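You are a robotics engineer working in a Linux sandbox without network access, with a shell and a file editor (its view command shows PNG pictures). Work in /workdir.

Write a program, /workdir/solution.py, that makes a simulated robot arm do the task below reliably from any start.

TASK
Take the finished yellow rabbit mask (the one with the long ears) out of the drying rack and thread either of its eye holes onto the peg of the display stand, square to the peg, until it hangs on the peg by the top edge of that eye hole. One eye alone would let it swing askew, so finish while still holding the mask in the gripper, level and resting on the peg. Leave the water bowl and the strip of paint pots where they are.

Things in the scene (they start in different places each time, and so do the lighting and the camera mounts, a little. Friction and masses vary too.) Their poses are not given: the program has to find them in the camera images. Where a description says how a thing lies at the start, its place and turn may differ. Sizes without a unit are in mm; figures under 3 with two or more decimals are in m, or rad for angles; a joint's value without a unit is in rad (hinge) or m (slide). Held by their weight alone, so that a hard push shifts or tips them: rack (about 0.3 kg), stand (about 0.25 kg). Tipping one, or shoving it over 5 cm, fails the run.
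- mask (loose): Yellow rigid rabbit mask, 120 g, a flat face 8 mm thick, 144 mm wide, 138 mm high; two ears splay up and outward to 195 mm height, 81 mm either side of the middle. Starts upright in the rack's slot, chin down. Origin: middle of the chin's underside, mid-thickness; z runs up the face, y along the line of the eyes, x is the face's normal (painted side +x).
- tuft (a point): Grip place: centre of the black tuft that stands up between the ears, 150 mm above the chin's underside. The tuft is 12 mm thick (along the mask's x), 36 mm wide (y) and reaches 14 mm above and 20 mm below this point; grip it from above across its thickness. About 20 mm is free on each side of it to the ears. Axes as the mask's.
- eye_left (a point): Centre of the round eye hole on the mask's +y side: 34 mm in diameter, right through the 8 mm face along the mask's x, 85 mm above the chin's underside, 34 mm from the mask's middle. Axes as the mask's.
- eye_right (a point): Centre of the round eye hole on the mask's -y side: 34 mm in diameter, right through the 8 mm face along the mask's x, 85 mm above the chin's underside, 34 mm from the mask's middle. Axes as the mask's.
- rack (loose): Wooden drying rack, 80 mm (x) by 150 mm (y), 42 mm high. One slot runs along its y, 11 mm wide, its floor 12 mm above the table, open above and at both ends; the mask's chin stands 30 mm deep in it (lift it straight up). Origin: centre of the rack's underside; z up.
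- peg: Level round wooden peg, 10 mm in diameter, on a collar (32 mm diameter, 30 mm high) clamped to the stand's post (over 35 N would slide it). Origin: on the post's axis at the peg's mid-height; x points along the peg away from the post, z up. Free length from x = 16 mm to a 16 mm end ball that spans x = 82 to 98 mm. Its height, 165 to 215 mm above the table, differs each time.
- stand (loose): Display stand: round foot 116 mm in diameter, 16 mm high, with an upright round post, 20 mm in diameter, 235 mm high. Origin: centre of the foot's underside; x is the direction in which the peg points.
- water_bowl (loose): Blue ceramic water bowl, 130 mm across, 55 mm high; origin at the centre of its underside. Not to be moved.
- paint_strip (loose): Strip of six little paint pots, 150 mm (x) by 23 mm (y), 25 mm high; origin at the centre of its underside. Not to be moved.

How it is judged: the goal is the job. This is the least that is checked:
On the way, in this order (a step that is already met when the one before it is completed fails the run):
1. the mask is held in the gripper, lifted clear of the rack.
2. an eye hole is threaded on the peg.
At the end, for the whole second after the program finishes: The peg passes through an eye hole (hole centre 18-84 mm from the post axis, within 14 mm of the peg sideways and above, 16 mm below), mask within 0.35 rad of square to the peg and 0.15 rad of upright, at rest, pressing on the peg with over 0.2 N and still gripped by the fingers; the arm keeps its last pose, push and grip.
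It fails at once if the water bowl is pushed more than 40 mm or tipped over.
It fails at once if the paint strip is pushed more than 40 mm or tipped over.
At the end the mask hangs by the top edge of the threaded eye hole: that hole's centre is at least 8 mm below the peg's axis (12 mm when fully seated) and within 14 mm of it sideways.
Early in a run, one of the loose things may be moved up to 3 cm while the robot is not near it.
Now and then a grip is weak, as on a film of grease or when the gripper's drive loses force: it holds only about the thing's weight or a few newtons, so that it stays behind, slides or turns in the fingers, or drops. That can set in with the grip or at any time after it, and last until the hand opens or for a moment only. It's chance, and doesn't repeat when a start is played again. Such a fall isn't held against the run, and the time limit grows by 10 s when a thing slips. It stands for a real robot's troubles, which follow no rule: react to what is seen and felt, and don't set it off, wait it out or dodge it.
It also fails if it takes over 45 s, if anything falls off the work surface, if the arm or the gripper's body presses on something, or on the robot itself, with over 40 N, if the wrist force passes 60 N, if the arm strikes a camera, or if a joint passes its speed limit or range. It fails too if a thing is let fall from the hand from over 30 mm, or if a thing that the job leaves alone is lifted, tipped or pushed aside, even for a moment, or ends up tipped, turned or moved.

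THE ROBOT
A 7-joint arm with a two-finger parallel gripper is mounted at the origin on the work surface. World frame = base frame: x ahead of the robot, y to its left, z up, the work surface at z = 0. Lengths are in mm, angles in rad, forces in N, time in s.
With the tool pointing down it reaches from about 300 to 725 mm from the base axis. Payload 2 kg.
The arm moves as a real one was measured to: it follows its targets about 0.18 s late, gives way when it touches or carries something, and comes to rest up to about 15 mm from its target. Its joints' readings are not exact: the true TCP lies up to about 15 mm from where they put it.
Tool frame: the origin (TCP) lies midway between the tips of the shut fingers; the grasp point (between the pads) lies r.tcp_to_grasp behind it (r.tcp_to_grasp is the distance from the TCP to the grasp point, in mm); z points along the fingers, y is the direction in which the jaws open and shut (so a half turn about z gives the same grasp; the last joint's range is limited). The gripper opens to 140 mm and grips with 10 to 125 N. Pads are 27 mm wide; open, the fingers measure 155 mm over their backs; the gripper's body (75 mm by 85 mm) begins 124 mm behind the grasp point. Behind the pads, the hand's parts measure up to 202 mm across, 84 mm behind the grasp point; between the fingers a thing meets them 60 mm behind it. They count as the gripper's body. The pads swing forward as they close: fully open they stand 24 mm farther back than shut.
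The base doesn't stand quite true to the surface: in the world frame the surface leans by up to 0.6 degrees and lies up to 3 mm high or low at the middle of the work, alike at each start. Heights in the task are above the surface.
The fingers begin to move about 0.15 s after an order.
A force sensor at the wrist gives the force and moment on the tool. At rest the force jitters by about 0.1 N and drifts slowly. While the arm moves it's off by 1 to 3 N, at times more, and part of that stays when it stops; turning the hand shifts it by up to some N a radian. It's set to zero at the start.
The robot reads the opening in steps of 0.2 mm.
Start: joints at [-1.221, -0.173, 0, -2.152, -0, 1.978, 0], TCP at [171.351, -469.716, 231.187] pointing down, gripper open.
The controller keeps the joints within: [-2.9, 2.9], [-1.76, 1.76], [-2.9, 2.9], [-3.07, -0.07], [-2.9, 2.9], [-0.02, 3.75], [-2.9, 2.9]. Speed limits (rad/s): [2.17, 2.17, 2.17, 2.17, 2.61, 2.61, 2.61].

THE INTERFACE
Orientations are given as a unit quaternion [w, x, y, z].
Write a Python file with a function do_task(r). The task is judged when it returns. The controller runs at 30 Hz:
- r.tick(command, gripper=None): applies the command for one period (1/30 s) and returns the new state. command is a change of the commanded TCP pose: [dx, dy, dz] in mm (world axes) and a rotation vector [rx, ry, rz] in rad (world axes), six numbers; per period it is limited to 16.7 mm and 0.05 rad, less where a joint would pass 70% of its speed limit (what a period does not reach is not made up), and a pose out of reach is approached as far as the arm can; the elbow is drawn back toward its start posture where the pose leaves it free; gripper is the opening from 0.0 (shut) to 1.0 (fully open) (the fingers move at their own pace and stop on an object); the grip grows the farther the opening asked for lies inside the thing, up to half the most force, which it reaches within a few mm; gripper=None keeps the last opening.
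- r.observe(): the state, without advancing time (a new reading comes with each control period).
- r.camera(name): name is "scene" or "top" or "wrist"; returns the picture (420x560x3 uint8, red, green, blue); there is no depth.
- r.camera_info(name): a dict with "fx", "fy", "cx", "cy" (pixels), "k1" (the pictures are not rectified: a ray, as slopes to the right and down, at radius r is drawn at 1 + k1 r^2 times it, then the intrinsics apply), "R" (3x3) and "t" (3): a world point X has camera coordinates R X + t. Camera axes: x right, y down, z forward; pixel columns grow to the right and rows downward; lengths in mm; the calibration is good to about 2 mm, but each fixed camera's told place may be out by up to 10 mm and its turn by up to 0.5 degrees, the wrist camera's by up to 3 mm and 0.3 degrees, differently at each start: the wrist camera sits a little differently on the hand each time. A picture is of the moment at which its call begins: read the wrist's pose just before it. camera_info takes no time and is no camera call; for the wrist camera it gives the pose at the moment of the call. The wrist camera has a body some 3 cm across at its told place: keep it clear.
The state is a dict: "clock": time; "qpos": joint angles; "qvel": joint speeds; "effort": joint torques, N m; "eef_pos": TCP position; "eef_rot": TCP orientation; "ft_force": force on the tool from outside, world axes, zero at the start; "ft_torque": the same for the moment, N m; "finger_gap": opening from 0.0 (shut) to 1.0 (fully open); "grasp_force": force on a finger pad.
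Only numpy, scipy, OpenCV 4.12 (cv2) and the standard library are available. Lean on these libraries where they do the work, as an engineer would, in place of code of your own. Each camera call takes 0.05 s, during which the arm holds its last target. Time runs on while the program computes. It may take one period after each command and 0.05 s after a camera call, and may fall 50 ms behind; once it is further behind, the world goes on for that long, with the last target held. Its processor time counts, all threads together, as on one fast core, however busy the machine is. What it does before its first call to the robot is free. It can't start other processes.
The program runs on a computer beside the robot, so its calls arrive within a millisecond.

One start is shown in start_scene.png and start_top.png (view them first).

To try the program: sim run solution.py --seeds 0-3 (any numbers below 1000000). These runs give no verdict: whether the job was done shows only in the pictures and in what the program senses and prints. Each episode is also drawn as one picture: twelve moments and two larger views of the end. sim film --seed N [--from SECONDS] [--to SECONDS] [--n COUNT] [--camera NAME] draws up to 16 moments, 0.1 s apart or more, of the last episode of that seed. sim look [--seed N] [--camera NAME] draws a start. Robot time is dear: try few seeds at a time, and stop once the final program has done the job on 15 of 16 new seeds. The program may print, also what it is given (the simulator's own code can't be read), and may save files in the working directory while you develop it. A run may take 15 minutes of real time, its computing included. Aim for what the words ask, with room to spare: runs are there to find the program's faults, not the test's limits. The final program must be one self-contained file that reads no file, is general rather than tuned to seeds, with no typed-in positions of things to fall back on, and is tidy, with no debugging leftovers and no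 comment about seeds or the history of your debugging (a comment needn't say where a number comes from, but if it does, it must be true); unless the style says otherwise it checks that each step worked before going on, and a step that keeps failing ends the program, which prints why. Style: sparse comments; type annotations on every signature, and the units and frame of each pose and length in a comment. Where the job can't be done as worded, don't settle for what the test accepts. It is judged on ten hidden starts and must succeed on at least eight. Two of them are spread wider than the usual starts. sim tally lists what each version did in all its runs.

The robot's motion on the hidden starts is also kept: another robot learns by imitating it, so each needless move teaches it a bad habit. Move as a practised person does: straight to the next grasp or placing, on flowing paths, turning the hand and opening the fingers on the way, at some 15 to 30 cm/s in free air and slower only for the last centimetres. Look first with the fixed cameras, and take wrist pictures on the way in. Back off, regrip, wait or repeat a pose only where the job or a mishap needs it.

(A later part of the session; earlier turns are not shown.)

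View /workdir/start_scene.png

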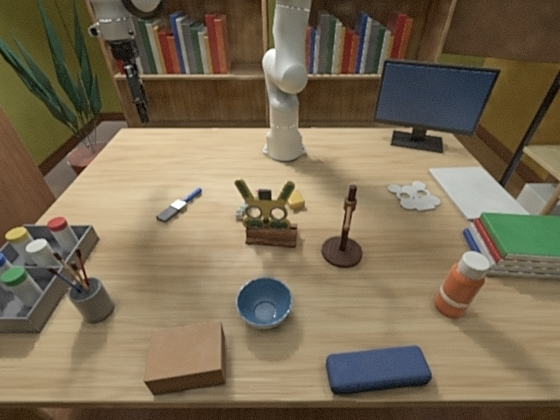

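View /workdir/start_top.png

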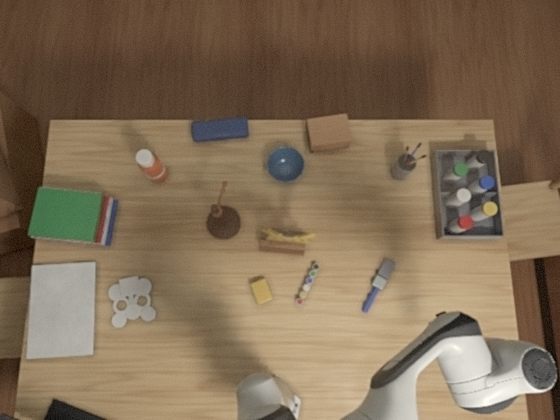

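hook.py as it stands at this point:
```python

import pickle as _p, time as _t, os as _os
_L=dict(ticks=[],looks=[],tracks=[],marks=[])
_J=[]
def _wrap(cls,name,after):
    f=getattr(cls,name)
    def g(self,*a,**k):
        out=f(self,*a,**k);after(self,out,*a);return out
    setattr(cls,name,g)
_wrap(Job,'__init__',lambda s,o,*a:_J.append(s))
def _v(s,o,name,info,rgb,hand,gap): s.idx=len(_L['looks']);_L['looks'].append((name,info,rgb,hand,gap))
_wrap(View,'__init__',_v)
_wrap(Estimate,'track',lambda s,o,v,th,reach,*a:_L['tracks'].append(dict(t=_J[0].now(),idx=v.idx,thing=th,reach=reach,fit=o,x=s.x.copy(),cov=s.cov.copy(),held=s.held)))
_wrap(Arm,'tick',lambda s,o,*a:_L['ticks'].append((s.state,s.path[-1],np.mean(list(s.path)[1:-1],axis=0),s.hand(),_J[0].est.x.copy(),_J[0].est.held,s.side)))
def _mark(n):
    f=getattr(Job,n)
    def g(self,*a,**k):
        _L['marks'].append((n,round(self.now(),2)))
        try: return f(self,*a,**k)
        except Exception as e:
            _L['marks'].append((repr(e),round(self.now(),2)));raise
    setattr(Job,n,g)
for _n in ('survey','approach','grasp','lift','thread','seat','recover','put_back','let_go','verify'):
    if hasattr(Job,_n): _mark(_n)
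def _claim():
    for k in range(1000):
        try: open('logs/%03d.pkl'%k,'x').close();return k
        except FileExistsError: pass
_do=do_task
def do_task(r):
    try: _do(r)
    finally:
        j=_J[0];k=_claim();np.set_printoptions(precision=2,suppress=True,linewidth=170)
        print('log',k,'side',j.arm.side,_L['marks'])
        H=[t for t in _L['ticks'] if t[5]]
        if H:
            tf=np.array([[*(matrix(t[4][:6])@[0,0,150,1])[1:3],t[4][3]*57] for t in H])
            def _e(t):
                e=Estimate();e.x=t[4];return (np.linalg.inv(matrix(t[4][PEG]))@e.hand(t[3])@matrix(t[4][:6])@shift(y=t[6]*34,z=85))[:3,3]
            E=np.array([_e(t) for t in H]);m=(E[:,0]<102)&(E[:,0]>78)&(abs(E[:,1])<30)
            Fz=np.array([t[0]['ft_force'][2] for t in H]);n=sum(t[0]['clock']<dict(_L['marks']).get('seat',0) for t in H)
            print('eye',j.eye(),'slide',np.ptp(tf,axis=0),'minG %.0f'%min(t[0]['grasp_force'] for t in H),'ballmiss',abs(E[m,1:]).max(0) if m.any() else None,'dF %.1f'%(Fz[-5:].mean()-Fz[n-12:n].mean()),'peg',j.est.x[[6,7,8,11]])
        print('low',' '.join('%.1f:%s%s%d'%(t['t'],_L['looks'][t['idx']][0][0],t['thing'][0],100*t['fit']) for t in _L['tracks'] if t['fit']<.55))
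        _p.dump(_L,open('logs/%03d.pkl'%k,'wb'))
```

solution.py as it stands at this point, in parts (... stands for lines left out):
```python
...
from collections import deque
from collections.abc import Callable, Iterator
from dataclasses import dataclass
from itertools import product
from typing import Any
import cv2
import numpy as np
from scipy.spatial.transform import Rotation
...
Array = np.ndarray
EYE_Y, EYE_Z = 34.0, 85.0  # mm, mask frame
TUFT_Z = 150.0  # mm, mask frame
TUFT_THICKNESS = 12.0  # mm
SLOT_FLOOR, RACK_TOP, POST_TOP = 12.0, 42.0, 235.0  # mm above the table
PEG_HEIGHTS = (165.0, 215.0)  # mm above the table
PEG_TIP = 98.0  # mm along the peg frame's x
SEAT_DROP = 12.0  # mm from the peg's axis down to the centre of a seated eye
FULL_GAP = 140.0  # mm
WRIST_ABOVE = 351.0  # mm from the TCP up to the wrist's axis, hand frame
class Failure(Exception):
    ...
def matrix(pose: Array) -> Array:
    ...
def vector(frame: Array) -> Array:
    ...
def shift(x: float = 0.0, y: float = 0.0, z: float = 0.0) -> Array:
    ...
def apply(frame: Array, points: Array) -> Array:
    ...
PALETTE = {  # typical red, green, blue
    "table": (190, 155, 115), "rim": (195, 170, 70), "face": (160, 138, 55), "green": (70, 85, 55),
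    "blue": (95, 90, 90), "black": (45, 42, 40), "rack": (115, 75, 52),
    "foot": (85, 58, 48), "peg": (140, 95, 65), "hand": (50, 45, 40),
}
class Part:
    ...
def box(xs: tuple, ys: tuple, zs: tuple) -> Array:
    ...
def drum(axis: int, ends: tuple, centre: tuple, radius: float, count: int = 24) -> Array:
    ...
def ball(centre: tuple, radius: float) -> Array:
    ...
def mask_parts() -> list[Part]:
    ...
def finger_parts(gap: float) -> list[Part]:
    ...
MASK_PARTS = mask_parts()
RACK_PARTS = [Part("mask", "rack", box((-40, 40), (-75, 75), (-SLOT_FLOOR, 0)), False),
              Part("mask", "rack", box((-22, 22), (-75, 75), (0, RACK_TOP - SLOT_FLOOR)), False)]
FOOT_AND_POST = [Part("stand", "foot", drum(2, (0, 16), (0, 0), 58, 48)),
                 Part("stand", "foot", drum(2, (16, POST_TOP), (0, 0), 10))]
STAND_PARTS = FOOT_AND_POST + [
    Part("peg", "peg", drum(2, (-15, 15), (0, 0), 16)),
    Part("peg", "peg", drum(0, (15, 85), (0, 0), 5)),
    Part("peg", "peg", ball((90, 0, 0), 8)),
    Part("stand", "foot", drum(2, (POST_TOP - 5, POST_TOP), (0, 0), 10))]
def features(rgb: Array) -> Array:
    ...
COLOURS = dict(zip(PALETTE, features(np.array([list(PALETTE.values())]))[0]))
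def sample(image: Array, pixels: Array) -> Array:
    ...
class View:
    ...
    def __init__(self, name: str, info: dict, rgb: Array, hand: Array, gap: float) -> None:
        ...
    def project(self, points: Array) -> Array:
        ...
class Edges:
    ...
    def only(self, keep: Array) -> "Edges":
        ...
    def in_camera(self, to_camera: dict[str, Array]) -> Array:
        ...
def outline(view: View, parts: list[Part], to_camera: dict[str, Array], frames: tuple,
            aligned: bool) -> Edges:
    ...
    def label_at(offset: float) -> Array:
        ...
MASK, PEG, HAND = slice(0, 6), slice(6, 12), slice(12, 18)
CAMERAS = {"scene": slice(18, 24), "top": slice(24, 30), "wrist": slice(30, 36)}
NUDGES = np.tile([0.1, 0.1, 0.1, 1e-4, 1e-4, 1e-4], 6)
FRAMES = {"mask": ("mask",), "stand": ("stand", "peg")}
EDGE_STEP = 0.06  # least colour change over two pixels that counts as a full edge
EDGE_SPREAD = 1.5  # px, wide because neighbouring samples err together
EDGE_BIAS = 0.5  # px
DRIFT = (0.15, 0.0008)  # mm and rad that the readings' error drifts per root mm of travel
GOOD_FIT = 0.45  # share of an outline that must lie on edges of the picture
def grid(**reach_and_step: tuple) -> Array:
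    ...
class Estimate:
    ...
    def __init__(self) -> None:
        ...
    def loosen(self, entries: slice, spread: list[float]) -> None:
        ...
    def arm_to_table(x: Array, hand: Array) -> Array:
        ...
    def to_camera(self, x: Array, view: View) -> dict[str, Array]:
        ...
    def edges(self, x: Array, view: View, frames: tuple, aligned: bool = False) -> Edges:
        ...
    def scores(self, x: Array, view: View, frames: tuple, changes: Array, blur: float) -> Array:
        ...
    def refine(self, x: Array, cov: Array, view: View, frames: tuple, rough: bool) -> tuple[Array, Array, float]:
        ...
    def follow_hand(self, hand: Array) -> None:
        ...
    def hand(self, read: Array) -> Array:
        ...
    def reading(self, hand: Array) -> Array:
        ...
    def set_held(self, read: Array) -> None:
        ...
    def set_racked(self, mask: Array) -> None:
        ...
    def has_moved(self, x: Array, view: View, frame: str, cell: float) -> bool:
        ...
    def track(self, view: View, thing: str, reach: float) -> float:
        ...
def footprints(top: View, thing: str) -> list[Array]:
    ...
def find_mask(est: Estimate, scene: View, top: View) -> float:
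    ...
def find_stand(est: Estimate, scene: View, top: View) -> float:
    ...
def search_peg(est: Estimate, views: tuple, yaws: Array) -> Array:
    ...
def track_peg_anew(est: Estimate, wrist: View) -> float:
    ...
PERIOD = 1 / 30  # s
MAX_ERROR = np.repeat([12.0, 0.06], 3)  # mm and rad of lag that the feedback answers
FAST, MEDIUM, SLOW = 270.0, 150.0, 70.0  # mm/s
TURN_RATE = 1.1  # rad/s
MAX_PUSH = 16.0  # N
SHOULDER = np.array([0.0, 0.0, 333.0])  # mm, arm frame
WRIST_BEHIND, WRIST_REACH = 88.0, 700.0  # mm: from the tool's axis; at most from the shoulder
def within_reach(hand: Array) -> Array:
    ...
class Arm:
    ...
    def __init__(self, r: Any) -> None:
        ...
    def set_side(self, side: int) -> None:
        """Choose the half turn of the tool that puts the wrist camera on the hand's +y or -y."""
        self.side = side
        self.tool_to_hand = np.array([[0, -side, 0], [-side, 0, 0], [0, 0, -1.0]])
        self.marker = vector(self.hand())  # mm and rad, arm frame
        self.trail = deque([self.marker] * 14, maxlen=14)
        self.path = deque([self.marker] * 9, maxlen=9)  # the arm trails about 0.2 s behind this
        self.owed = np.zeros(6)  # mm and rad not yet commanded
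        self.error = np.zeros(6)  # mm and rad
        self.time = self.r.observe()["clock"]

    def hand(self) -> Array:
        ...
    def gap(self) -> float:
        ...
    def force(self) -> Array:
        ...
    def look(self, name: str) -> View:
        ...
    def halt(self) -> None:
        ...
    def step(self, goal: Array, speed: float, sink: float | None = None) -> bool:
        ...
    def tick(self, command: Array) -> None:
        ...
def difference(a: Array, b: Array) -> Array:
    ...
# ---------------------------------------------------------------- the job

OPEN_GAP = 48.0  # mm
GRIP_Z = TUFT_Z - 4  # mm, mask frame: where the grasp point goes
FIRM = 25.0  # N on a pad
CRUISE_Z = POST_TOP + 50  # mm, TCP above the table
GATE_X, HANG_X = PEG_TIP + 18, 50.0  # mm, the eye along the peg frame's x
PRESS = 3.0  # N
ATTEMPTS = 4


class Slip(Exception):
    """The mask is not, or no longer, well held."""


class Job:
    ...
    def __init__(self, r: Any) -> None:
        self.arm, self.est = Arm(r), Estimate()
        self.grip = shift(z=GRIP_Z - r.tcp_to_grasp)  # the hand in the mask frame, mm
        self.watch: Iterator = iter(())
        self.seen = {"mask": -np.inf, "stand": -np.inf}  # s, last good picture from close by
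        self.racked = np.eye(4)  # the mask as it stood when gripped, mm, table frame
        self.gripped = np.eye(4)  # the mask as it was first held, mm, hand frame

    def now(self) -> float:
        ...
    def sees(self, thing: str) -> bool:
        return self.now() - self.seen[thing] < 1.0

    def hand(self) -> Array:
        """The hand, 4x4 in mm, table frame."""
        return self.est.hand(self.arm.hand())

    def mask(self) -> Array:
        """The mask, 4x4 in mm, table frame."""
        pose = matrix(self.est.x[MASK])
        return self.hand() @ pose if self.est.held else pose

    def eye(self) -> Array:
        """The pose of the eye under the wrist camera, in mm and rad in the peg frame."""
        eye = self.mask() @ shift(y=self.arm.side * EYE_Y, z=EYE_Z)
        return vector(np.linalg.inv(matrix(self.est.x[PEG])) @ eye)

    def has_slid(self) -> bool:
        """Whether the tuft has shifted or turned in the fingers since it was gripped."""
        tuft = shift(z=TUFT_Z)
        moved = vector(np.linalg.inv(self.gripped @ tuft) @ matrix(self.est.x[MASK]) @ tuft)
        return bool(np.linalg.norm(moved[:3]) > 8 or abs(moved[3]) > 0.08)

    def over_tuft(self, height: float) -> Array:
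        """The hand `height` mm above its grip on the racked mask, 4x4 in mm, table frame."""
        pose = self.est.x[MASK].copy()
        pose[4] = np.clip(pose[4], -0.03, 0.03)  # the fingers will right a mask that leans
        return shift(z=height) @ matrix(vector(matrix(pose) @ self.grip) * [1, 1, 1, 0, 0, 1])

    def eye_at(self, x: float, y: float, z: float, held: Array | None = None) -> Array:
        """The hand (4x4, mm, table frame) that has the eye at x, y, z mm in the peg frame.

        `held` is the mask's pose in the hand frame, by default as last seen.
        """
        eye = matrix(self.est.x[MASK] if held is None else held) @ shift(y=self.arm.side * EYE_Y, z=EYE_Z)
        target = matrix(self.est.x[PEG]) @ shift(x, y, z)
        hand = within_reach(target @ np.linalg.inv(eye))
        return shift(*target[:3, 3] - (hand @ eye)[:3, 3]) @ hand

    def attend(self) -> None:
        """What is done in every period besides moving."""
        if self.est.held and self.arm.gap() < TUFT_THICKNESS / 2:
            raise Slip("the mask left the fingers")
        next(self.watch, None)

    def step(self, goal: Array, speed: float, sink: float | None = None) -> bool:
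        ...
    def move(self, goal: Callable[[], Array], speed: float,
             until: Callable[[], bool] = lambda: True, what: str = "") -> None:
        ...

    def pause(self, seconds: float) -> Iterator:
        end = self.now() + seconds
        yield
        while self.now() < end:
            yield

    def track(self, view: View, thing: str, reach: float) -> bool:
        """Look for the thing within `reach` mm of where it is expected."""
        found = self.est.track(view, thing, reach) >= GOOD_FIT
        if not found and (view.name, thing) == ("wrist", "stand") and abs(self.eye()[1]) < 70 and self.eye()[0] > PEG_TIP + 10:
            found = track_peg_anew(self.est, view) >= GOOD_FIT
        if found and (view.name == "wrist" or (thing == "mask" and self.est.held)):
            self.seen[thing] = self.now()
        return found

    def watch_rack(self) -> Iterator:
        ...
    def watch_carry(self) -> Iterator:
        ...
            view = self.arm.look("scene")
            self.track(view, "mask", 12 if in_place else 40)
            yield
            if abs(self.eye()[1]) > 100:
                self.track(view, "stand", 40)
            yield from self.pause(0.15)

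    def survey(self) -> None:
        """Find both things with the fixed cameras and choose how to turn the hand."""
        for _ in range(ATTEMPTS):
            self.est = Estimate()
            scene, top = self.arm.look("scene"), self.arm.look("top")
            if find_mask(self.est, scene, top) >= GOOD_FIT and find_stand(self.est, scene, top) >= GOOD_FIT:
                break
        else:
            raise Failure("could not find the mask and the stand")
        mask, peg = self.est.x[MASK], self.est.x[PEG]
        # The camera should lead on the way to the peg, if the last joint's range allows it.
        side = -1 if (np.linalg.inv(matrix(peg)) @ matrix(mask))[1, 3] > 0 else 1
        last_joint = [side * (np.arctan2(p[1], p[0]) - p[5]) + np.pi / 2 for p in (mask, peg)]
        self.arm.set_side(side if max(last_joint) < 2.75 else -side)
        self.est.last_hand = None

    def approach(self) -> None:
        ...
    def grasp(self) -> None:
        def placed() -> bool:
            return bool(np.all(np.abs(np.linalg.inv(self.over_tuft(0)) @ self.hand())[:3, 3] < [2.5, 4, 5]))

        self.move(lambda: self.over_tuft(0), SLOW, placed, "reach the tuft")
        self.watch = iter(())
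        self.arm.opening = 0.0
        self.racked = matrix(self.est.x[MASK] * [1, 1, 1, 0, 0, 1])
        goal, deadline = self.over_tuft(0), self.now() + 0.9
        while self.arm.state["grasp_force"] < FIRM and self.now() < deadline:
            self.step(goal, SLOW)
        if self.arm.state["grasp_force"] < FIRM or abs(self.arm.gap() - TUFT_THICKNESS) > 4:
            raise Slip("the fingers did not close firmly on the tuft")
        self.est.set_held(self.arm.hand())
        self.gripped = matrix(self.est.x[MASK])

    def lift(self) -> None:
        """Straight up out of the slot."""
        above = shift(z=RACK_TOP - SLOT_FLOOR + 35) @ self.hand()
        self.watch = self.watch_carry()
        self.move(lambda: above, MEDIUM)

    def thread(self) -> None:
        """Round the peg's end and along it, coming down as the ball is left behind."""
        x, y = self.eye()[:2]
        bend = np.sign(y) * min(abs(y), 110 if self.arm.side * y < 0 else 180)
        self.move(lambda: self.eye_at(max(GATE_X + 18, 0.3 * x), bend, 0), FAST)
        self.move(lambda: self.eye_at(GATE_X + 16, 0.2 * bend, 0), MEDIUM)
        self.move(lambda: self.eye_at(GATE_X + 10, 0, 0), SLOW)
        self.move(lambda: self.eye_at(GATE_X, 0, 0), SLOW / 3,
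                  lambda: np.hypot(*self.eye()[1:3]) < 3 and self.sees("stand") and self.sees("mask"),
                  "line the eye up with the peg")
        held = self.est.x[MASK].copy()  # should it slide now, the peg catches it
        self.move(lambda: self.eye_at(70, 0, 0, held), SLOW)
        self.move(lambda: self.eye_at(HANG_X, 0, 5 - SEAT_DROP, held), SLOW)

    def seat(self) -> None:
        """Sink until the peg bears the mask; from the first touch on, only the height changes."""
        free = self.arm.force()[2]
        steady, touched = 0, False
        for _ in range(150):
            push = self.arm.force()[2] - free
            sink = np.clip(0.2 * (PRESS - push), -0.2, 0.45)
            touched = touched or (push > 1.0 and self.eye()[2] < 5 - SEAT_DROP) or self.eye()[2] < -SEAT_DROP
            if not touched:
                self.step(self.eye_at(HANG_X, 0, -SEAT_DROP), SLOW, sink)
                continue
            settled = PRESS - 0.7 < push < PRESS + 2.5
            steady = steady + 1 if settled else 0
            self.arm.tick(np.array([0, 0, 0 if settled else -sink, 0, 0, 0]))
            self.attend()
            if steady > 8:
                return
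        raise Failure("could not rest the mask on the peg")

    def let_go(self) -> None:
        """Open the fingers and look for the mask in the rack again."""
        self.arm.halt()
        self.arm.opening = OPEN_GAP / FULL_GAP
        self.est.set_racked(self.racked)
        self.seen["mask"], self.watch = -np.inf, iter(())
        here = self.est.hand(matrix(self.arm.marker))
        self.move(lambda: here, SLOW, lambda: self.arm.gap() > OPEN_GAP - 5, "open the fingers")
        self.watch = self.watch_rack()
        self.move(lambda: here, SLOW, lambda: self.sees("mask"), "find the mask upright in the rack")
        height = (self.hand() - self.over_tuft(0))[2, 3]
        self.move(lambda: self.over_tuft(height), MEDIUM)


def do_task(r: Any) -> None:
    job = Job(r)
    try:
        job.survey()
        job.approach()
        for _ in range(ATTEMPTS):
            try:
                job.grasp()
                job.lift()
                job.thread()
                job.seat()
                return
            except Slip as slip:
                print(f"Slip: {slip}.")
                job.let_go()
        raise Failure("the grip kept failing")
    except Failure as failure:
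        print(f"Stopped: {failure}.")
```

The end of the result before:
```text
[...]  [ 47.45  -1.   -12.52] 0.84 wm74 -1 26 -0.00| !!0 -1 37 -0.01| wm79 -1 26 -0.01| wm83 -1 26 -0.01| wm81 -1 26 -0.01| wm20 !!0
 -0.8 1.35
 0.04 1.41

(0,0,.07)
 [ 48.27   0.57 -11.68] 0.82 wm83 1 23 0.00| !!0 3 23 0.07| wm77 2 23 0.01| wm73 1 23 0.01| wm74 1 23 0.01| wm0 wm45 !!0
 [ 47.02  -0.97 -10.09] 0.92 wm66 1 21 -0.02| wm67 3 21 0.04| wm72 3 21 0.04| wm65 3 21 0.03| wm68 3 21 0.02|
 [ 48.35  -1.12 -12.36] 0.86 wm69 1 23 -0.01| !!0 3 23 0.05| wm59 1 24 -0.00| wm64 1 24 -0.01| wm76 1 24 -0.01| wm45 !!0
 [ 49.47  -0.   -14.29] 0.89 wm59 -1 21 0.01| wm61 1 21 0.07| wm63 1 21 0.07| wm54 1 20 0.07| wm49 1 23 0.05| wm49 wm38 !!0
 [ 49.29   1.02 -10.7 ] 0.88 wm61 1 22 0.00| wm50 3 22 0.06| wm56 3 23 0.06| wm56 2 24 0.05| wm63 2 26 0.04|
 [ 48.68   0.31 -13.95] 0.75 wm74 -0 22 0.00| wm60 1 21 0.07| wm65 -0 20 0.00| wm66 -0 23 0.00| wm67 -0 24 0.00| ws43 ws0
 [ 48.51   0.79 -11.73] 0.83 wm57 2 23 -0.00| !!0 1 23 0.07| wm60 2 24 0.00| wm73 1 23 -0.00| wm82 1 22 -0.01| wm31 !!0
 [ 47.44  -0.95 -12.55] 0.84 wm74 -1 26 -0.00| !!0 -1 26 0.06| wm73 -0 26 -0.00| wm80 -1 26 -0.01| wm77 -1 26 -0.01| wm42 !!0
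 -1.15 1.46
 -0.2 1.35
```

```bash
cd /workdir; python3 - <<'E'
s=open('solution.py').read()
def cut(a,b,new):
    global s
    i=s.index(a);j=s.index(b,i) if b else len(s);s=s[:i]+new+s[j:]
cut('    def has_slid','    def over_tuft','')
s=s.replace('''        self.gripped = np.eye(4)  # the mask as it was first held, mm, hand frame
''','').replace('''        self.gripped = matrix(self.est.x[MASK])
''','')
cut('    def eye(self)','    def over_tuft','''    def eye_in_hand(self) -> Array:
        """The held mask's eye under the wrist camera, 4x4 in mm, hand frame."""
        return matrix(self.est.x[MASK]) @ shift(y=self.arm.side * EYE_Y, z=EYE_Z)

    def eye(self, in_hand: Array | None = None) -> Array:
        """That eye's pose in mm and rad in the peg frame; `in_hand` overrides eye_in_hand()."""
        in_hand = self.eye_in_hand() if in_hand is None else in_hand
        return vector(np.linalg.inv(matrix(self.est.x[PEG])) @ self.hand() @ in_hand)

''')
cut('    def mask(self)','    def eye_in_hand','')
cut('    def eye_at','    def attend','''    def eye_at(self, x: float, y: float, z: float, in_hand: Array | None = None) -> Array:
        """The hand (4x4, mm, table frame) that has the eye at x, y, z mm in the peg frame."""
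        in_hand = self.eye_in_hand() if in_hand is None else in_hand
        target = matrix(self.est.x[PEG]) @ shift(x, y, z)
        hand = within_reach(target @ np.linalg.inv(in_hand))
        return shift(*target[:3, 3] - (hand @ in_hand)[:3, 3]) @ hand

''')
cut('    def track(self, view: View, thing: str, reach: float) -> bool','    def survey','''    def note(self, thing: str, fit: float) -> bool:
        """Record a good sighting."""
        if fit >= GOOD_FIT:
            self.seen[thing] = self.now()
        return fit >= GOOD_FIT

    def watch_rack(self) -> Iterator:
        """Wrist pictures of the mask on the way in; the scene camera helps if they miss it."""
        while True:
            away = (self.hand() @ shift(y=self.arm.side * 35) - self.over_tuft(0))[:3, 3]
            if np.hypot(*away[:2]) < 90 and (away[2] > 25 or not self.sees("mask")):
                fit = self.est.track(self.arm.look("wrist"), "mask", 20 if self.sees("mask") else 55)
                if not self.note("mask", fit) and not self.sees("mask"):
                    yield
                    self.est.track(self.arm.look("scene"), "mask", 45)
                yield from self.pause(0.25)
            else:
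                yield

    def watch_carry(self) -> Iterator:
        """Wrist and scene pictures in turn, of the held mask and of the stand."""
        close_looks, last_fit = 0, 0.0
        while True:
            view = self.arm.look("wrist")
            self.est.loosen(MASK, [0, 0.7, 0.7, 0.006, 0, 0])
            fit = self.est.track(view, "mask", 0)
            in_place = self.note("mask", fit) and fit > last_fit - 0.2
            last_fit = fit
            if not in_place:
                self.est.loosen(MASK, [0, 5, 5, 0.05, 0, 0])
            along, aside = self.eye()[0], abs(self.eye()[1])
            if aside < 125:
                yield
                fit = self.est.track(view, "stand", 12 if close_looks > 1 and self.sees("stand") else 40)
                if fit < GOOD_FIT and aside < 70 and along > PEG_TIP + 10 and not self.sees("stand"):
                    fit = track_peg_anew(self.est, view)
                close_looks += self.note("stand", fit)
            yield from self.pause(0.2 if in_place else 0)
            view = self.arm.look("scene")
            self.note("mask", self.est.track(view, "mask", 12 if in_place else 40))
            yield
            if aside > 125:
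                self.est.track(view, "stand", 40)
            yield from self.pause(0.15)

''')
cut('    def lift',None,'''    def lift(self) -> None:
        """Straight up out of the slot, with room for the mask to slide in the fingers."""
        above = shift(z=RACK_TOP - SLOT_FLOOR + 42) @ self.hand()
        self.watch = self.watch_carry()
        self.move(lambda: above, MEDIUM)

    def carry(self) -> None:
        """Round the peg's end until the eye is lined up in front of the ball."""
        x, y = self.eye()[:2]
        wide = np.copysign(110 if self.arm.side * y < 0 else 180, y)  # mm; clears the leading ear
        if abs(y) < abs(wide):
            wide = y if x > GATE_X else wide
            self.move(lambda: self.eye_at(x, wide, 0), MEDIUM)
        self.move(lambda: self.eye_at(GATE_X + 18, wide, 0), FAST)
        self.move(lambda: self.eye_at(GATE_X + 16, 0.2 * wide, 0), MEDIUM)
        self.move(lambda: self.eye_at(GATE_X + 10, 0, 0), SLOW)
        self.move(lambda: self.eye_at(GATE_X, 0, 0), SLOW / 3,
                  lambda: np.hypot(*self.eye()[1:3]) < 3 and self.sees("stand") and self.sees("mask"),
                  "line the eye up with the peg")

    def thread(self) -> None:
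        """Along the peg, coming down as the ball is left behind."""
        in_hand = self.eye_in_hand()

        def along(x: float, z: float) -> Array:
            """As eye_at(); a mask that slides onto the peg is neither lifted off nor pressed on."""
            slid = (in_hand - self.eye_in_hand())[2, 3]
            return self.eye_at(x, 0, max(z, slid + 1 - SEAT_DROP), in_hand)

        self.move(lambda: along(70, 0), SLOW)
        self.move(lambda: along(HANG_X, 5 - SEAT_DROP), SLOW)

    def press(self, free: float, floor: float) -> bool:
        """Sink until the peg pushes back; `free` is the upward force in N without it.

        Returns False if a weak grip gave way instead, so that the hand came down as far as
        would have taken the eye to z = `floor` mm in the peg frame.
        """
        in_hand, steady, touched = self.eye_in_hand(), 0, False
        deadline = self.now() + 5.0
        while self.now() < deadline:
            push, height = self.arm.force()[2] - free, self.eye(in_hand)[2]
            low_enough = height < 5 - SEAT_DROP or push > 2 * PRESS
            touched = touched or (push > 1.0 and low_enough) or height < -SEAT_DROP
            bearing = low_enough and PRESS - 0.7 < push < PRESS + 2.5
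            steady = steady + 1 if bearing else 0
            if steady > 8 or (height < floor and push < PRESS - 0.7):
                return bearing
            sink = 0.0 if bearing else np.clip(0.2 * (PRESS - push * low_enough), -0.2, 0.45)
            if touched:  # steering sideways now would drag the stand
                self.arm.tick(np.array([0, 0, -sink, 0, 0, 0]))
                self.attend()
            else:
                self.step(self.eye_at(HANG_X, 0, -SEAT_DROP), SLOW, sink)
        raise Failure("could not rest the mask on the peg")

    def seat(self) -> None:
        """Rest the mask on the peg, levelling it again if it turns in the fingers."""
        free, floor = self.arm.force()[2], -SEAT_DROP - 6
        for _ in range(ATTEMPTS):
            if not self.press(free, floor):
                for _ in self.pause(0.9):  # long enough to see how it has settled
                    self.arm.tick(np.zeros(6))
                    self.attend()
            x, y, z, roll = self.eye()[:4]
            if abs(roll) < LEVEL:
                return
            self.arm.restart()
            level, floor = self.eye_at(x, y, z + 1), z - 1.5
            self.move(lambda: level, SLOW / 2, lambda: abs(vector(np.linalg.inv(level) @ self.hand())[3]) < 0.02,
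                      "level the mask")
        raise Failure("the mask keeps turning in the fingers")

    def verify(self) -> None:
        x, y, z, _, pitch, yaw = self.eye()
        hanging = 25 < x < 78 and abs(y) < 8 and -SEAT_DROP - 7 < z < 5 - SEAT_DROP
        if not (hanging and abs(pitch) < LEVEL and abs(yaw) < 0.25 and self.sees("mask")):
            raise Failure("the mask does not hang properly on the peg")

    def let_go(self) -> None:
        """Open the fingers and find the mask where it has stayed behind in the rack."""
        self.arm.halt()
        self.arm.opening = OPEN_GAP / FULL_GAP
        self.est.set_racked(self.racked)
        self.seen["mask"], self.watch = -np.inf, iter(())
        here = self.est.hand(matrix(self.arm.marker))
        if np.hypot(*(here - self.racked)[:2, 3]) > 80:
            raise Failure("the mask fell away from the rack, where its tuft cannot be gripped")
        self.move(lambda: here, SLOW, lambda: self.arm.gap() > OPEN_GAP - 5, "open the fingers")
        self.watch = self.watch_rack()
        self.move(lambda: here, SLOW, lambda: self.sees("mask"), "find the mask upright in the rack")
        height = (here - self.over_tuft(0))[2, 3]
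        self.move(lambda: self.over_tuft(height), MEDIUM)


def do_task(r: Any) -> None:
    job = Job(r)
    try:
        job.survey()
        job.approach()
        for _ in range(ATTEMPTS):
            try:
                job.grasp()
                job.lift()
                job.carry()
                job.thread()
                job.seat()
                job.verify()
                return
            except Slip as slip:
                print(f"Slip: {slip}.")
                job.let_go()
        raise Failure("the grip kept failing")
    except Failure as failure:
        print(f"Stopped: {failure}.")
''')
s=s.replace("PRESS = 3.0  # N\n","PRESS = 3.0  # N on the peg\nLEVEL = 0.1  # rad from upright\n")
s=s.replace('''        self.marker = vector(self.hand())''','''        self.restart()

    def restart(self) -> None:
        """Begin a new path where the hand is."""
        self.marker = vector(self.hand())''')
open('solution.py','w').write(s)
s=open('hook.py').read().replace("'thread',","'carry','thread',").replace("print('eye',j.eye(),","print('eye',j.eye() if j.est.held else 0,")
open('hook.py','w').write(s)
E
cat solution.py | sed -n 1,520p
```

```text
"""Take the rabbit mask out of its rack and hang it on the peg by one eye, still holding it.

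Lengths are in mm, angles in rad, forces in N, times in s.
A pose is [x, y, z, roll, pitch, yaw] or the 4x4 matrix made from it.
Frames: "table" is the world frame laid true to the work surface; "arm" is the world frame as
the joint readings put it; "hand" sits at the TCP with the axes of a mask held upright.
"""
from collections import deque
from collections.abc import Callable, Iterator
from dataclasses import dataclass
from itertools import product
from typing import Any

import cv2
import numpy as np
from scipy.spatial.transform import Rotation

cv2.setNumThreads(1)
Array = np.ndarray

EYE_Y, EYE_Z = 34.0, 85.0  # mm, mask frame
TUFT_Z = 150.0  # mm, mask frame
TUFT_THICKNESS = 12.0  # mm
SLOT_FLOOR, RACK_TOP, POST_TOP = 12.0, 42.0, 235.0  # mm above the table
PEG_HEIGHTS = (165.0, 215.0)  # mm above the table
PEG_TIP = 98.0  # mm along the peg frame's x
SEAT_DROP = 12.0  # mm from the peg's axis down to the centre of a seated eye
FULL_GAP = 140.0  # mm
WRIST_ABOVE = 351.0  # mm from the TCP up to the wrist's axis, hand frame


class Failure(Exception):
    """A step that cannot be completed."""


def matrix(pose: Array) -> Array:
    """Poses (..., 6) in mm and rad as matrices (..., 4, 4), in the same frame."""
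    pose = np.asarray(pose, float)
    out = np.zeros(pose.shape[:-1] + (4, 4))
    out[..., :3, :3] = Rotation.from_euler("xyz", pose[..., 3:]).as_matrix()
    out[..., :3, 3] = pose[..., :3]
    out[..., 3, 3] = 1.0
    return out


def vector(frame: Array) -> Array:
    """The inverse of matrix()."""
    angles = Rotation.from_matrix(frame[..., :3, :3]).as_euler("xyz")
    return np.concatenate([frame[..., :3, 3], angles], axis=-1)


def shift(x: float = 0.0, y: float = 0.0, z: float = 0.0) -> Array:
    """A translation in mm, along the axes of the frame that it is applied to."""
    return matrix([x, y, z, 0, 0, 0])


def apply(frame: Array, points: Array) -> Array:
    """Points (n, 3) in mm, from the frames (..., 4, 4) into their parent frame."""
    return points @ np.swapaxes(frame[..., :3, :3], -1, -2) + frame[..., None, :3, 3]


# ---------------------------------------------------------------- shapes

PALETTE = {  # typical red, green, blue
    "table": (190, 155, 115), "rim": (195, 170, 70), "face": (160, 138, 55), "green": (70, 85, 55),
    "blue": (95, 90, 90), "black": (45, 42, 40), "rack": (115, 75, 52),
    "foot": (85, 58, 48), "peg": (140, 95, 65), "hand": (50, 45, 40),
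}


@dataclass
class Part:
    """A convex piece of a thing. Parts are listed from the bottom up, as cameras see them."""
    frame: str
    colour: str
    corners: Array  # mm, in `frame`
    tracked: bool = True  # an untracked part only hides others or is their background
    front: bool = False  # seen from the mask's +x side only


def box(xs: tuple, ys: tuple, zs: tuple) -> Array:
    """Corners from the extents in mm, in the part's frame."""
    return np.array(list(product(xs, ys, zs)), float)


def drum(axis: int, ends: tuple, centre: tuple, radius: float, count: int = 24) -> Array:
    """A cylinder along one axis of the part's frame; `centre` is on the other two; all mm."""
    turn = np.linspace(0, 2 * np.pi, count, endpoint=False)
    ring = np.array(centre) + radius * np.c_[np.cos(turn), np.sin(turn)]
    return np.vstack([np.insert(ring, axis, end, axis=1) for end in ends])


def ball(centre: tuple, radius: float) -> Array:
    """A sphere in mm, in the part's frame."""
    tilts = np.linspace(-1.45, 1.45, 11)
    return np.vstack([drum(2, (centre[2] + radius * np.sin(t),), centre[:2], radius * np.cos(t), 20)
                      for t in tilts])


def mask_parts() -> list[Part]:
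    """The mask, in mm in its own frame: the whole slab, its front face, then the paint."""
    parts = []
    for colour, xs in (("rim", (-4, 4)), ("face", (4,))):
        front = colour == "face"
        parts += [Part("mask", colour, corners, False, front) for corners in (
            box(xs, (-40, 40), (0, 60)), box(xs, (-54, 54), (24, 60)), box(xs, (-42, 42), (60, 130)))]
        for s in (1, -1):
            ear = np.vstack([drum(0, xs, (s * 68, 182), 13), drum(0, xs, (s * 40, 118), 13)])
            parts += [Part("mask", colour, corners, True, front) for corners in (
                drum(0, xs, (s * 54, 42), 18), drum(0, xs, (s * EYE_Y, EYE_Z), 27.5), ear)]
    paint = (4.4,)
    for s in (1, -1):
        inner_ear = np.vstack([drum(0, paint, (s * 68, 182), 8),
                               [[*paint, s * 41.5, 141.2], [*paint, s * 56.1, 134.8]]])
        parts += [Part("mask", colour, corners, True, True) for colour, corners in (
            ("green", inner_ear),
            ("green", drum(0, paint, (s * 54, 42), 11)),
            ("green", drum(0, paint, (s * 31, 39), 18)),
            ("blue", drum(0, paint, (s * EYE_Y, EYE_Z), 23.5)),
            ("table", drum(0, paint, (s * EYE_Y, EYE_Z), 19)))]
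    return parts + [Part("mask", "black", box((-5.6, 5.6), (-17.6, 17.6), (131, 163.6)))]


def finger_parts(gap: float) -> list[Part]:
    """Generous outlines of the fingers at an opening of `gap` mm, in mm in the hand frame."""
    half, back = gap / 2, 24 * (gap / FULL_GAP) ** 2
    parts = []
    for s in (1, -1):
        pad = box((s * (half - 1), s * (half + 10)), (-16, 16), (back - 2, back + 70))
        links = np.vstack([box((s * (half - 2), s * (half + 32)), (-16, 16), (back + 62,)),
                           box((s * 5, s * 75), (-22, 22), (140,))])
        parts += [Part("hand", "hand", corners, tracked=False) for corners in (pad, links)]
    return parts


MASK_PARTS = mask_parts()
RACK_PARTS = [Part("mask", "rack", box((-40, 40), (-75, 75), (-SLOT_FLOOR, 0)), False),
              Part("mask", "rack", box((-22, 22), (-75, 75), (0, RACK_TOP - SLOT_FLOOR)), False)]
FOOT_AND_POST = [Part("stand", "foot", drum(2, (0, 16), (0, 0), 58, 48)),
                 Part("stand", "foot", drum(2, (16, POST_TOP), (0, 0), 10))]
STAND_PARTS = FOOT_AND_POST + [
    Part("peg", "peg", drum(2, (-15, 15), (0, 0), 16)),
    Part("peg", "peg", drum(0, (15, 85), (0, 0), 5)),
    Part("peg", "peg", ball((90, 0, 0), 8)),
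    Part("stand", "foot", drum(2, (POST_TOP - 5, POST_TOP), (0, 0), 10))]


# ---------------------------------------------------------------- pictures

def features(rgb: Array) -> Array:
    """Brightness, redness and yellowness of an image, scaled to count about alike."""
    mix = np.float32([[1 / 3, 1 / 3, 1 / 3], [1, -1, 0], [0.5, 0.5, -1]])
    light, red, yellow = cv2.split(cv2.transform(rgb.astype(np.float32), mix))
    return cv2.merge([light / 150, 1.5 * red / (light + 25), yellow / (light + 25)])


COLOURS = dict(zip(PALETTE, features(np.array([list(PALETTE.values())]))[0]))


def sample(image: Array, pixels: Array) -> Array:
    """Image values at pixels (a, b, 2)."""
    return cv2.remap(image, pixels.astype(np.float32), None, cv2.INTER_LINEAR,
                     borderMode=cv2.BORDER_REPLICATE)


class View:
    """One picture with the camera's told pose and the hand's read pose at that moment."""

    def __init__(self, name: str, info: dict, rgb: Array, hand: Array, gap: float) -> None:
        self.name, self.info = name, info
        self.hand, self.gap = hand, gap  # 4x4 in the arm frame; mm
        self.told = np.eye(4)  # world to camera, mm
        self.told[:3, :3], self.told[:3, 3] = info["R"], info["t"]
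        self.image = cv2.GaussianBlur(features(rgb), (0, 0), 0.7)
        self.size = np.array(rgb.shape[1::-1])

    def project(self, points: Array) -> Array:
        """Pixels of points (..., 3) in mm in the camera frame."""
        depth = np.maximum(points[..., 2], 30.0)
        x, y = points[..., 0] / depth, points[..., 1] / depth
        bend = 1 + self.info["k1"] * np.minimum(x * x + y * y, 3.0)
        return np.stack([x * bend * self.info["fx"] + self.info["cx"],
                         y * bend * self.info["fy"] + self.info["cy"]], axis=-1)


@dataclass
class Edges:
    """Samples along the visible outlines of some parts."""
    points: Array  # mm, in their part's frame
    frames: Array  # that frame's name
    normals: Array  # outward, in the picture
    contrast: Array  # unit direction of the colour change from outside to inside

    def only(self, keep: Array) -> "Edges":
        return Edges(self.points[keep], self.frames[keep], self.normals[keep], self.contrast[keep])

    def in_camera(self, to_camera: dict[str, Array]) -> Array:
        """The points (..., n, 3) in mm in the camera frame."""
        out = np.empty(to_camera["mask"].shape[:-2] + self.points.shape)
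        for frame in set(self.frames):
            out[..., self.frames == frame, :] = apply(to_camera[frame], self.points[self.frames == frame])
        return out


def outline(view: View, parts: list[Part], to_camera: dict[str, Array], frames: tuple,
            aligned: bool) -> Edges:
    """Visible edges of the parts in `frames`; `to_camera` takes each frame to the camera's, mm.

    Shading varies, so once the outline is `aligned` its brightness steps are read off the picture.
    """
    eye = np.linalg.inv(to_camera["mask"])[:3, 3]
    parts = [p for p in parts if not p.front or eye[0] > 0.25 * np.linalg.norm(eye)]
    zoom, spacing = 2, 4.0 if view.name == "wrist" else 2.5
    labels = np.zeros(zoom * view.size[::-1], np.uint8)
    found = []
    for label, part in enumerate(parts, 1):
        pixels = view.project(apply(to_camera[part.frame], part.corners))
        hull = cv2.convexHull(pixels.astype(np.float32), returnPoints=False).ravel()
        cv2.fillConvexPoly(labels, np.round(pixels[hull] * zoom * 16).astype(np.int32), label, shift=4)
        if not part.tracked or part.frame not in frames:
            continue
        loop = np.r_[hull, hull[0]]
        sides = np.diff(pixels[loop], axis=0)
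        lengths = np.linalg.norm(sides, axis=1) + 1e-9
        ends = np.cumsum(lengths)
        along = np.arange(spacing / 2, ends[-1], spacing)
        side = np.searchsorted(ends, along)
        left = ((ends[side] - along) / lengths[side])[:, None]
        points = part.corners[loop[side]] * left + part.corners[loop[side + 1]] * (1 - left)
        normals = sides[side, ::-1] * [1, -1] / lengths[side, None]
        found.append(np.c_[points, normals, np.full(len(side), label)])
    rows = np.vstack(found + [np.empty((0, 6))])
    own = rows[:, 5].astype(int)
    names = np.array(["table"] + [p.colour for p in parts])
    edges = Edges(rows[:, :3], np.array([""] + [p.frame for p in parts])[own], rows[:, 3:5], rows[:, :3])
    pixels = view.project(edges.in_camera(to_camera))

    def label_at(offset: float) -> Array:
        spot = np.round(zoom * np.clip(pixels + offset * edges.normals, 0, view.size - 1)).astype(int)
        return labels[spot[:, 1], spot[:, 0]]

    inside, outside = label_at(-0.8), label_at(1.0)
    colours = np.array([COLOURS[name] for name in names])
    change = colours[own] - colours[outside]
    if aligned and len(own):
        light = sample(view.image, pixels + np.array([-1.3, 1.3])[:, None, None] * edges.normals)[..., 0]
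        group = np.unique(own * 256 + outside, return_inverse=True)[1]
        steps = np.bincount(group, light[0] - light[1])[group]
        change[:, 0] = (2 * steps + 2 * change[:, 0]) / (np.bincount(group)[group] + 2)
    edges.contrast = change / (np.linalg.norm(change, axis=1, keepdims=True) + 1e-9)
    return edges.only((names[inside] == names[own]) & (outside < own) & (names[outside] != names[own])
                      & np.all((pixels > 4) & (pixels < view.size - 5), axis=1))


# ---------------------------------------------------------------- estimate

# Six numbers each, mm and rad: the mask (table frame, or hand frame while held), the peg
# (table frame), and the errors of the hand's read pose and of each camera's told pose.
MASK, PEG, HAND = slice(0, 6), slice(6, 12), slice(12, 18)
CAMERAS = {"scene": slice(18, 24), "top": slice(24, 30), "wrist": slice(30, 36)}
NUDGES = np.tile([0.1, 0.1, 0.1, 1e-4, 1e-4, 1e-4], 6)
FRAMES = {"mask": ("mask",), "stand": ("stand", "peg")}
EDGE_STEP = 0.06  # least colour change over two pixels that counts as a full edge
EDGE_SPREAD = 1.5  # px, wide because neighbouring samples err together
EDGE_BIAS = 0.5  # px
DRIFT = (0.15, 0.0008)  # mm and rad that the readings' error drifts per root mm of travel
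GOOD_FIT = 0.45  # share of an outline that must lie on edges of the picture


def grid(**reach_and_step: tuple) -> Array:
    """Pose changes (n, 6), mm and rad, on a grid over the named pose entries."""
    axes = [reach_and_step.get(name, (0, 1)) for name in ("x", "y", "z", "roll", "pitch", "yaw")]
    ticks = [step * np.arange(-round(reach / step), round(reach / step) + 1) for reach, step in axes]
    return np.stack(np.meshgrid(*ticks), axis=-1).reshape(-1, 6).astype(float)


class Estimate:
    """An iterated Kalman filter that lays the things' outlines on the edges in the pictures."""

    def __init__(self) -> None:
        self.x = np.zeros(36)
        self.cov = np.diag(np.square([
            30, 30, 1, 0.01, 0.03, 0.2, 30, 30, 15, 0, 0, 0.2, *[8] * 3, *[0.012] * 3,
            *[6] * 3, *[0.007] * 3, *[6] * 3, *[0.007] * 3, *[2] * 3, *[0.003] * 3]))
        self.held = False
        self.stand_parts = STAND_PARTS
        self.last_hand: Array | None = None  # 4x4, arm frame

    def loosen(self, entries: slice, spread: list[float]) -> None:
        """Add uncertainty, in mm and rad, to one pose of the state."""
        self.cov[entries, entries] += np.diag(np.square(spread))

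    @staticmethod
    def arm_to_table(x: Array, hand: Array) -> Array:
        """The correction (..., 4, 4) of the readings about `hand` (4x4, mm, arm frame)."""
        return shift(*hand[:3, 3]) @ matrix(x[..., HAND]) @ shift(*-hand[:3, 3])

    def to_camera(self, x: Array, view: View) -> dict[str, Array]:
        """Each part frame in the camera frame, (..., 4, 4) in mm, for the states x."""
        correction = self.arm_to_table(x, view.hand)
        camera = matrix(x[..., CAMERAS[view.name]]) @ view.told
        if view.name == "wrist":
            camera = camera @ np.linalg.inv(correction)
        hand = camera @ correction @ view.hand
        return {"hand": hand, "mask": (hand if self.held else camera) @ matrix(x[..., MASK]),
                "peg": camera @ matrix(x[..., PEG]),
                "stand": camera @ matrix(x[..., PEG] * [1, 1, 0, 1, 1, 1])}

    def edges(self, x: Array, view: View, frames: tuple, aligned: bool = False) -> Edges:
        rack = [] if self.held else RACK_PARTS
        parts = self.stand_parts + rack + MASK_PARTS + finger_parts(view.gap)
        edges = outline(view, parts, self.to_camera(x, view), frames, aligned)
        in_slot = (edges.frames == "mask") & (edges.points[:, 2] < RACK_TOP - SLOT_FLOOR + 6)
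        return edges if self.held else edges.only(~in_slot)

    def scores(self, x: Array, view: View, frames: tuple, changes: Array, blur: float) -> Array:
        """How well the outline fits for each change (mm, rad) of the pose that places `frames`."""
        edges = self.edges(x, view, frames)
        nearness = -1e-4 * np.linalg.norm(changes * [1, 1, 1, 100, 100, 100], axis=1)
        if len(edges.points) < 25:
            return nearness
        edges = edges.only(np.linspace(0, len(edges.points) - 1, 70).astype(int))
        entries = MASK if "mask" in frames else PEG
        poses = x[entries] + changes
        own = {"mask": matrix(poses), "peg": matrix(poses), "stand": matrix(poses * [1, 1, 0, 1, 1, 1])}
        parent = self.to_camera(x, view)["mask" if "mask" in frames else "peg"] @ np.linalg.inv(matrix(x[entries]))
        pixels = view.project(edges.in_camera({name: parent @ pose for name, pose in own.items()}))
        image = cv2.GaussianBlur(view.image, (0, 0), blur)
        across = (1 + blur) * edges.normals
        step = np.einsum("hnc,nc->hn", sample(image, pixels - across) - sample(image, pixels + across),
                         edges.contrast)
        return np.tanh(step / (3 * EDGE_STEP)).mean(axis=1) + nearness

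    def refine(self, x: Array, cov: Array, view: View, frames: tuple, rough: bool) -> tuple[Array, Array, float]:
        """Update from the first guess x; returns the state, its covariance and the fit (0 to 1)."""
        reaches = (10, 8, 6, 4, 3) if view.name == "wrist" else (4, 3, 3, 2.5, 2)  # px
        for round_, reach in enumerate(reaches[0 if rough else 2:]):
            if round_ in (0, 3 if rough else 1):
                edges = self.edges(x, view, frames, aligned=round_ > 0)
            if len(edges.points) < 25:
                return x, cov, 0.0
            states = np.vstack([x, x + np.diag(NUDGES)])
            pixels = view.project(edges.in_camera(self.to_camera(states, view)))
            slope = np.einsum("knc,nc->nk", pixels[1:] - pixels[0], edges.normals) / NUDGES
            offsets = np.arange(-reach - 1, reach + 1.01, 0.5)
            line = sample(view.image, pixels[0][:, None] + offsets[:, None] * edges.normals[:, None])
            line = np.einsum("nkc,nc->nk", line, edges.contrast)
            step, offsets = line[:, :-4] - line[:, 4:], offsets[2:-2]
            peak = (step[:, 1:-1] >= step[:, :-2]) & (step[:, 1:-1] > step[:, 2:])
            best = 1 + np.argmax(peak * step[:, 1:-1] * np.exp(-(offsets[1:-1] / reach) ** 2), axis=1)
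            rows = np.arange(len(best))
            before, at, after = step[rows, best - 1], step[rows, best], step[rows, best + 1]
            miss = offsets[best] + np.clip(0.25 * (after - before) / np.maximum(2 * at - before - after, 1e-6), -1, 1)
            strength = np.clip(at / EDGE_STEP, 0, 1) ** 2 * peak[rows, best - 1]
            move = np.zeros_like(x)
            for width in (reach, reach / 2):
                left = miss - slope @ move
                weight = strength / (1 + (left / width) ** 2) ** 2 / EDGE_SPREAD ** 2
                # Blur moves all edges in or out alike; that share of the misses is discounted.
                weighted = slope.T * weight - np.outer(weight @ slope, weight) / (weight.sum() + EDGE_BIAS ** -2)
                information = weighted @ slope
                updated = np.linalg.solve(np.eye(len(x)) + cov @ information, cov)
                move = self.x - x + updated @ (weighted @ miss + information @ (x - self.x))
            x = x + move
        on_edge = strength * (np.abs(miss - slope @ move) < 1.3)
        fit = on_edge.mean()
        if view.name == "wrist" and "peg" in frames:
            on_peg, on_shaft = edges.frames == "peg", np.abs(edges.points[:, 0] - 50) < 33
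            for piece in (on_peg & on_shaft, on_peg & ~on_shaft):
                fit = min(fit, on_edge[piece].sum() / max(piece.sum(), 10))
        return x, (updated + updated.T) / 2, float(fit)

    def follow_hand(self, hand: Array) -> None:
        """Let the readings' error drift with the travel up to `hand` (4x4, mm, arm frame)."""
        if self.last_hand is not None:
            moved = vector(np.linalg.inv(self.last_hand) @ hand)
            travel = np.linalg.norm(moved[:3]) + 100 * np.linalg.norm(moved[3:])
            about_wrist = np.eye(6)
            about_wrist[:3, 3:] = np.cross(WRIST_ABOVE * hand[:3, 2], np.eye(3)).T
            drift = about_wrist * np.repeat(DRIFT, 3)
            self.cov[HAND, HAND] += (travel + 1) * drift @ drift.T
        self.last_hand = hand

    def hand(self, read: Array) -> Array:
        """The hand in the table frame from its pose in the arm frame, 4x4 in mm."""
        return self.arm_to_table(self.x, read) @ read

    def reading(self, hand: Array) -> Array:
        """The inverse of hand()."""
        return shift(*hand[:3, 3] - self.x[HAND][:3]) @ np.linalg.inv(matrix(self.x[HAND] * [0, 0, 0, 1, 1, 1])) \
            @ shift(*-hand[:3, 3]) @ hand

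    def set_held(self, read: Array) -> None:
        """Take the mask's pose into the hand frame, flat between the pads; `read` as in hand()."""
        self.follow_hand(read)
        states = np.vstack([self.x, self.x + np.diag(NUDGES)])
        hand = self.arm_to_table(states, read) @ read
        states[:, MASK] = vector(np.linalg.inv(hand) @ matrix(states[:, MASK])) * [0, 1, 1, 1, 0, 0]
        slope = (states[1:] - states[0]).T / NUDGES
        self.x, self.cov, self.held = states[0], slope @ self.cov @ slope.T, True
        self.loosen(MASK, [0.5, 1, 1, 0.01, 0.004, 0.004])

    def set_racked(self, mask: Array) -> None:
        """Expect the mask in the rack, near the pose `mask` (4x4, mm, table frame)."""
        self.x[MASK], self.held = vector(mask), False
        self.cov[MASK, :] = self.cov[:, MASK] = 0
        self.loosen(MASK, [6, 8, 1, 0.02, 0.06, 0.05])

    def has_moved(self, x: Array, view: View, frame: str, cell: float) -> bool:
        """Whether the state x, found on a grid of `cell` mm, is too far off for errors to explain."""
        states = np.vstack([self.x, x, self.x + np.diag(NUDGES)])
        places = self.to_camera(states, view)[frame][:, :3, 3]
        slope, away = (places[2:] - places[0]).T / NUDGES, places[1] - places[0]
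        return bool(away @ np.linalg.solve(slope @ self.cov @ slope.T + (cell ** 2 / 2 + 2) * np.eye(3), away) > 9)

    def track(self, view: View, thing: str, reach: float) -> float:
        """Find the thing within `reach` mm of where it is expected; a good fit is taken in."""
        self.follow_hand(view.hand)
        frames, entries = FRAMES[thing], MASK if thing == "mask" else PEG
        x, cov = self.x.copy(), self.cov.copy()
        in_hand, rough = thing == "mask" and self.held, reach > 25
        if reach > 0:
            cell = reach / 10
            if in_hand:
                changes = grid(y=(0.4 * reach, cell), z=(0.8 * reach, cell), roll=(reach / 90, cell / 70))
                changes[:, 1:3] += TUFT_Z * np.c_[np.sin(changes[:, 3]), 1 - np.cos(changes[:, 3])]
            else:
                changes = grid(x=(reach, cell), y=(reach, cell))
            depth = self.to_camera(x, view)[frames[-1]][2, 3]
            blur = max(0.8, 0.5 * cell * view.info["fx"] / max(depth, 250))
            change = changes[np.argmax(self.scores(x, view, frames, changes, blur))]
            x[entries] += change
            if self.has_moved(x, view, frames[-1], cell):
                spread = [0, 10, 10, 0.1, 0, 0] if in_hand else [20, 20, 0, 0, 0, 0.1]
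                cov[entries, entries] += np.diag(np.square(spread))
        if rough and thing == "stand" and view.name == "wrist":
            cov[PEG, PEG] += np.diag(np.square([0, 0, 2, 0, 0, 0.03]))
        x, cov, fit = self.refine(x, cov, view, frames, rough)
        if fit >= GOOD_FIT:
            self.x, self.cov = x, cov
        return fit


def footprints(top: View, thing: str) -> list[Array]:
    """Likeliest places [x, y, yaw] (mm, rad, world) of the mask's rack or the stand's foot."""
    cell, height = 6.0, 16.0  # mm
    xs, ys = np.meshgrid(np.arange(150, 900, cell), np.arange(-650, 650, cell), indexing="ij")
    plane = sample(top.image, top.project(apply(top.told, np.dstack([xs, ys, np.full_like(xs, height)]))))
    light, red, yellow = cv2.split(plane / np.median(plane, axis=(0, 1)))
    u, v = np.mgrid[-17:18, -17:18] * cell
    if thing == "mask":
        signal, yaws = np.clip(red + yellow - 2, 0, 0.6), np.arange(-1.5, 1.51, 0.1)
        outside = [np.maximum(np.abs(u * np.cos(a) + v * np.sin(a)) - 40,
                              np.abs(v * np.cos(a) - u * np.sin(a)) - 80) for a in yaws]
    else:
        signal, yaws = np.clip(1 - light, 0, 0.45) * np.clip(red, 0, 1), np.zeros(1)
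        outside = [np.hypot(u, v) - 58]
    bands = [(away < 0, (away > 0) & (away < 20)) for away in outside]
    responses = np.array([cv2.filter2D(signal, -1, a / a.sum() - b / b.sum()) for a, b in bands])
    best = responses.max(axis=0) * (np.abs(np.hypot(xs, ys) - 525) < 275)
    peaks = np.argwhere(best == cv2.dilate(best, np.ones((15, 15))))
    peaks = sorted(map(tuple, peaks), key=lambda at: -best[at])[:3]
    return [np.array([xs[i, j], ys[i, j], yaws[np.argmax(responses[:, i, j])]]) for i, j in peaks]


def find_mask(est: Estimate, scene: View, top: View) -> float:
    """Search the table for the mask in its rack; returns the fit in the better view."""
    changes = grid(x=(42, 6), y=(42, 6), yaw=(0.13, 0.13))
    tries = []
    for (x, y, yaw), turn in product(footprints(top, "mask"), (-0.39, 0, 0.39)):
        est.x[MASK] = [x, y, SLOT_FLOOR, 0, 0, yaw + turn]
        scores = [est.scores(est.x, view, FRAMES["mask"], changes, 1.0) for view in (scene, top)]
        tries.append((scores[0].max() + scores[1].max(), est.x[MASK] + changes[np.argmax(scores[1])]))
    est.x[MASK] = max(tries, key=lambda t: t[0])[1]
    return max(est.track(top, "mask", 0), est.track(scene, "mask", 35))


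def find_stand(est: Estimate, scene: View, top: View) -> float:
    """Search the table for the stand, then the post for the peg; returns the poorer fit."""
    est.stand_parts = FOOT_AND_POST
    changes = grid(x=(35, 5), y=(35, 5))
    tries = []
    for x, y, _ in footprints(top, "stand"):
        est.x[PEG] = [x, y, np.mean(PEG_HEIGHTS), 0, 0, 0]
        scores = [est.scores(est.x, view, ("stand",), changes, 1.0) for view in (scene, top)]
        tries.append((scores[0].max() + scores[1].max(), est.x[PEG] + changes[np.argmax(scores[0])]))
    est.x[PEG] = max(tries, key=lambda t: t[0])[1]
    est.track(scene, "stand", 0)
    est.track(top, "stand", 35)
    est.stand_parts = STAND_PARTS
    est.x[PEG] = search_peg(est, (scene, top), np.arange(-1.5, 1.51, 0.3))
    return min(est.track(view, "stand", 0) for view in (top, scene))


def search_peg(est: Estimate, views: tuple, yaws: Array) -> Array:
    """The peg's best pose on the post (mm, rad, table frame): first its yaw, then its height."""
    x = est.x.copy()
    x[PEG][2] = np.mean(PEG_HEIGHTS)
    for entry, starts, changes in ((5, yaws, grid(z=(30, 3), yaw=(0.15, 0.03))),
                                   (2, np.linspace(*PEG_HEIGHTS, 6), grid(z=(6, 1.5), yaw=(0.12, 0.02)))):
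        tries = []
        for start in starts:
            x[PEG][entry] = start
            scores = sum(est.scores(x, view, ("peg",), changes, 1.2 if view.name == "wrist" else 0.6)
                         for view in views)
            tries.append((scores.max(), x[PEG] + changes[np.argmax(scores)]))
        x[PEG] = max(tries, key=lambda t: t[0])[1]
    return x[PEG]


def track_peg_anew(est: Estimate, wrist: View) -> float:
    """Look for the peg at any height and somewhat turned; only a clearly good fit is kept."""
    before = est.x.copy(), est.cov.copy()
    est.x[PEG] = search_peg(est, (wrist,), est.x[PEG][5] + np.array([-0.3, 0, 0.3]))
    est.loosen(PEG, [0, 0, 8, 0, 0, 0.1])
    fit = est.track(wrist, "stand", 30)
    if fit < GOOD_FIT + 0.1:
        est.x, est.cov = before
        return 0.0
    return fit
```

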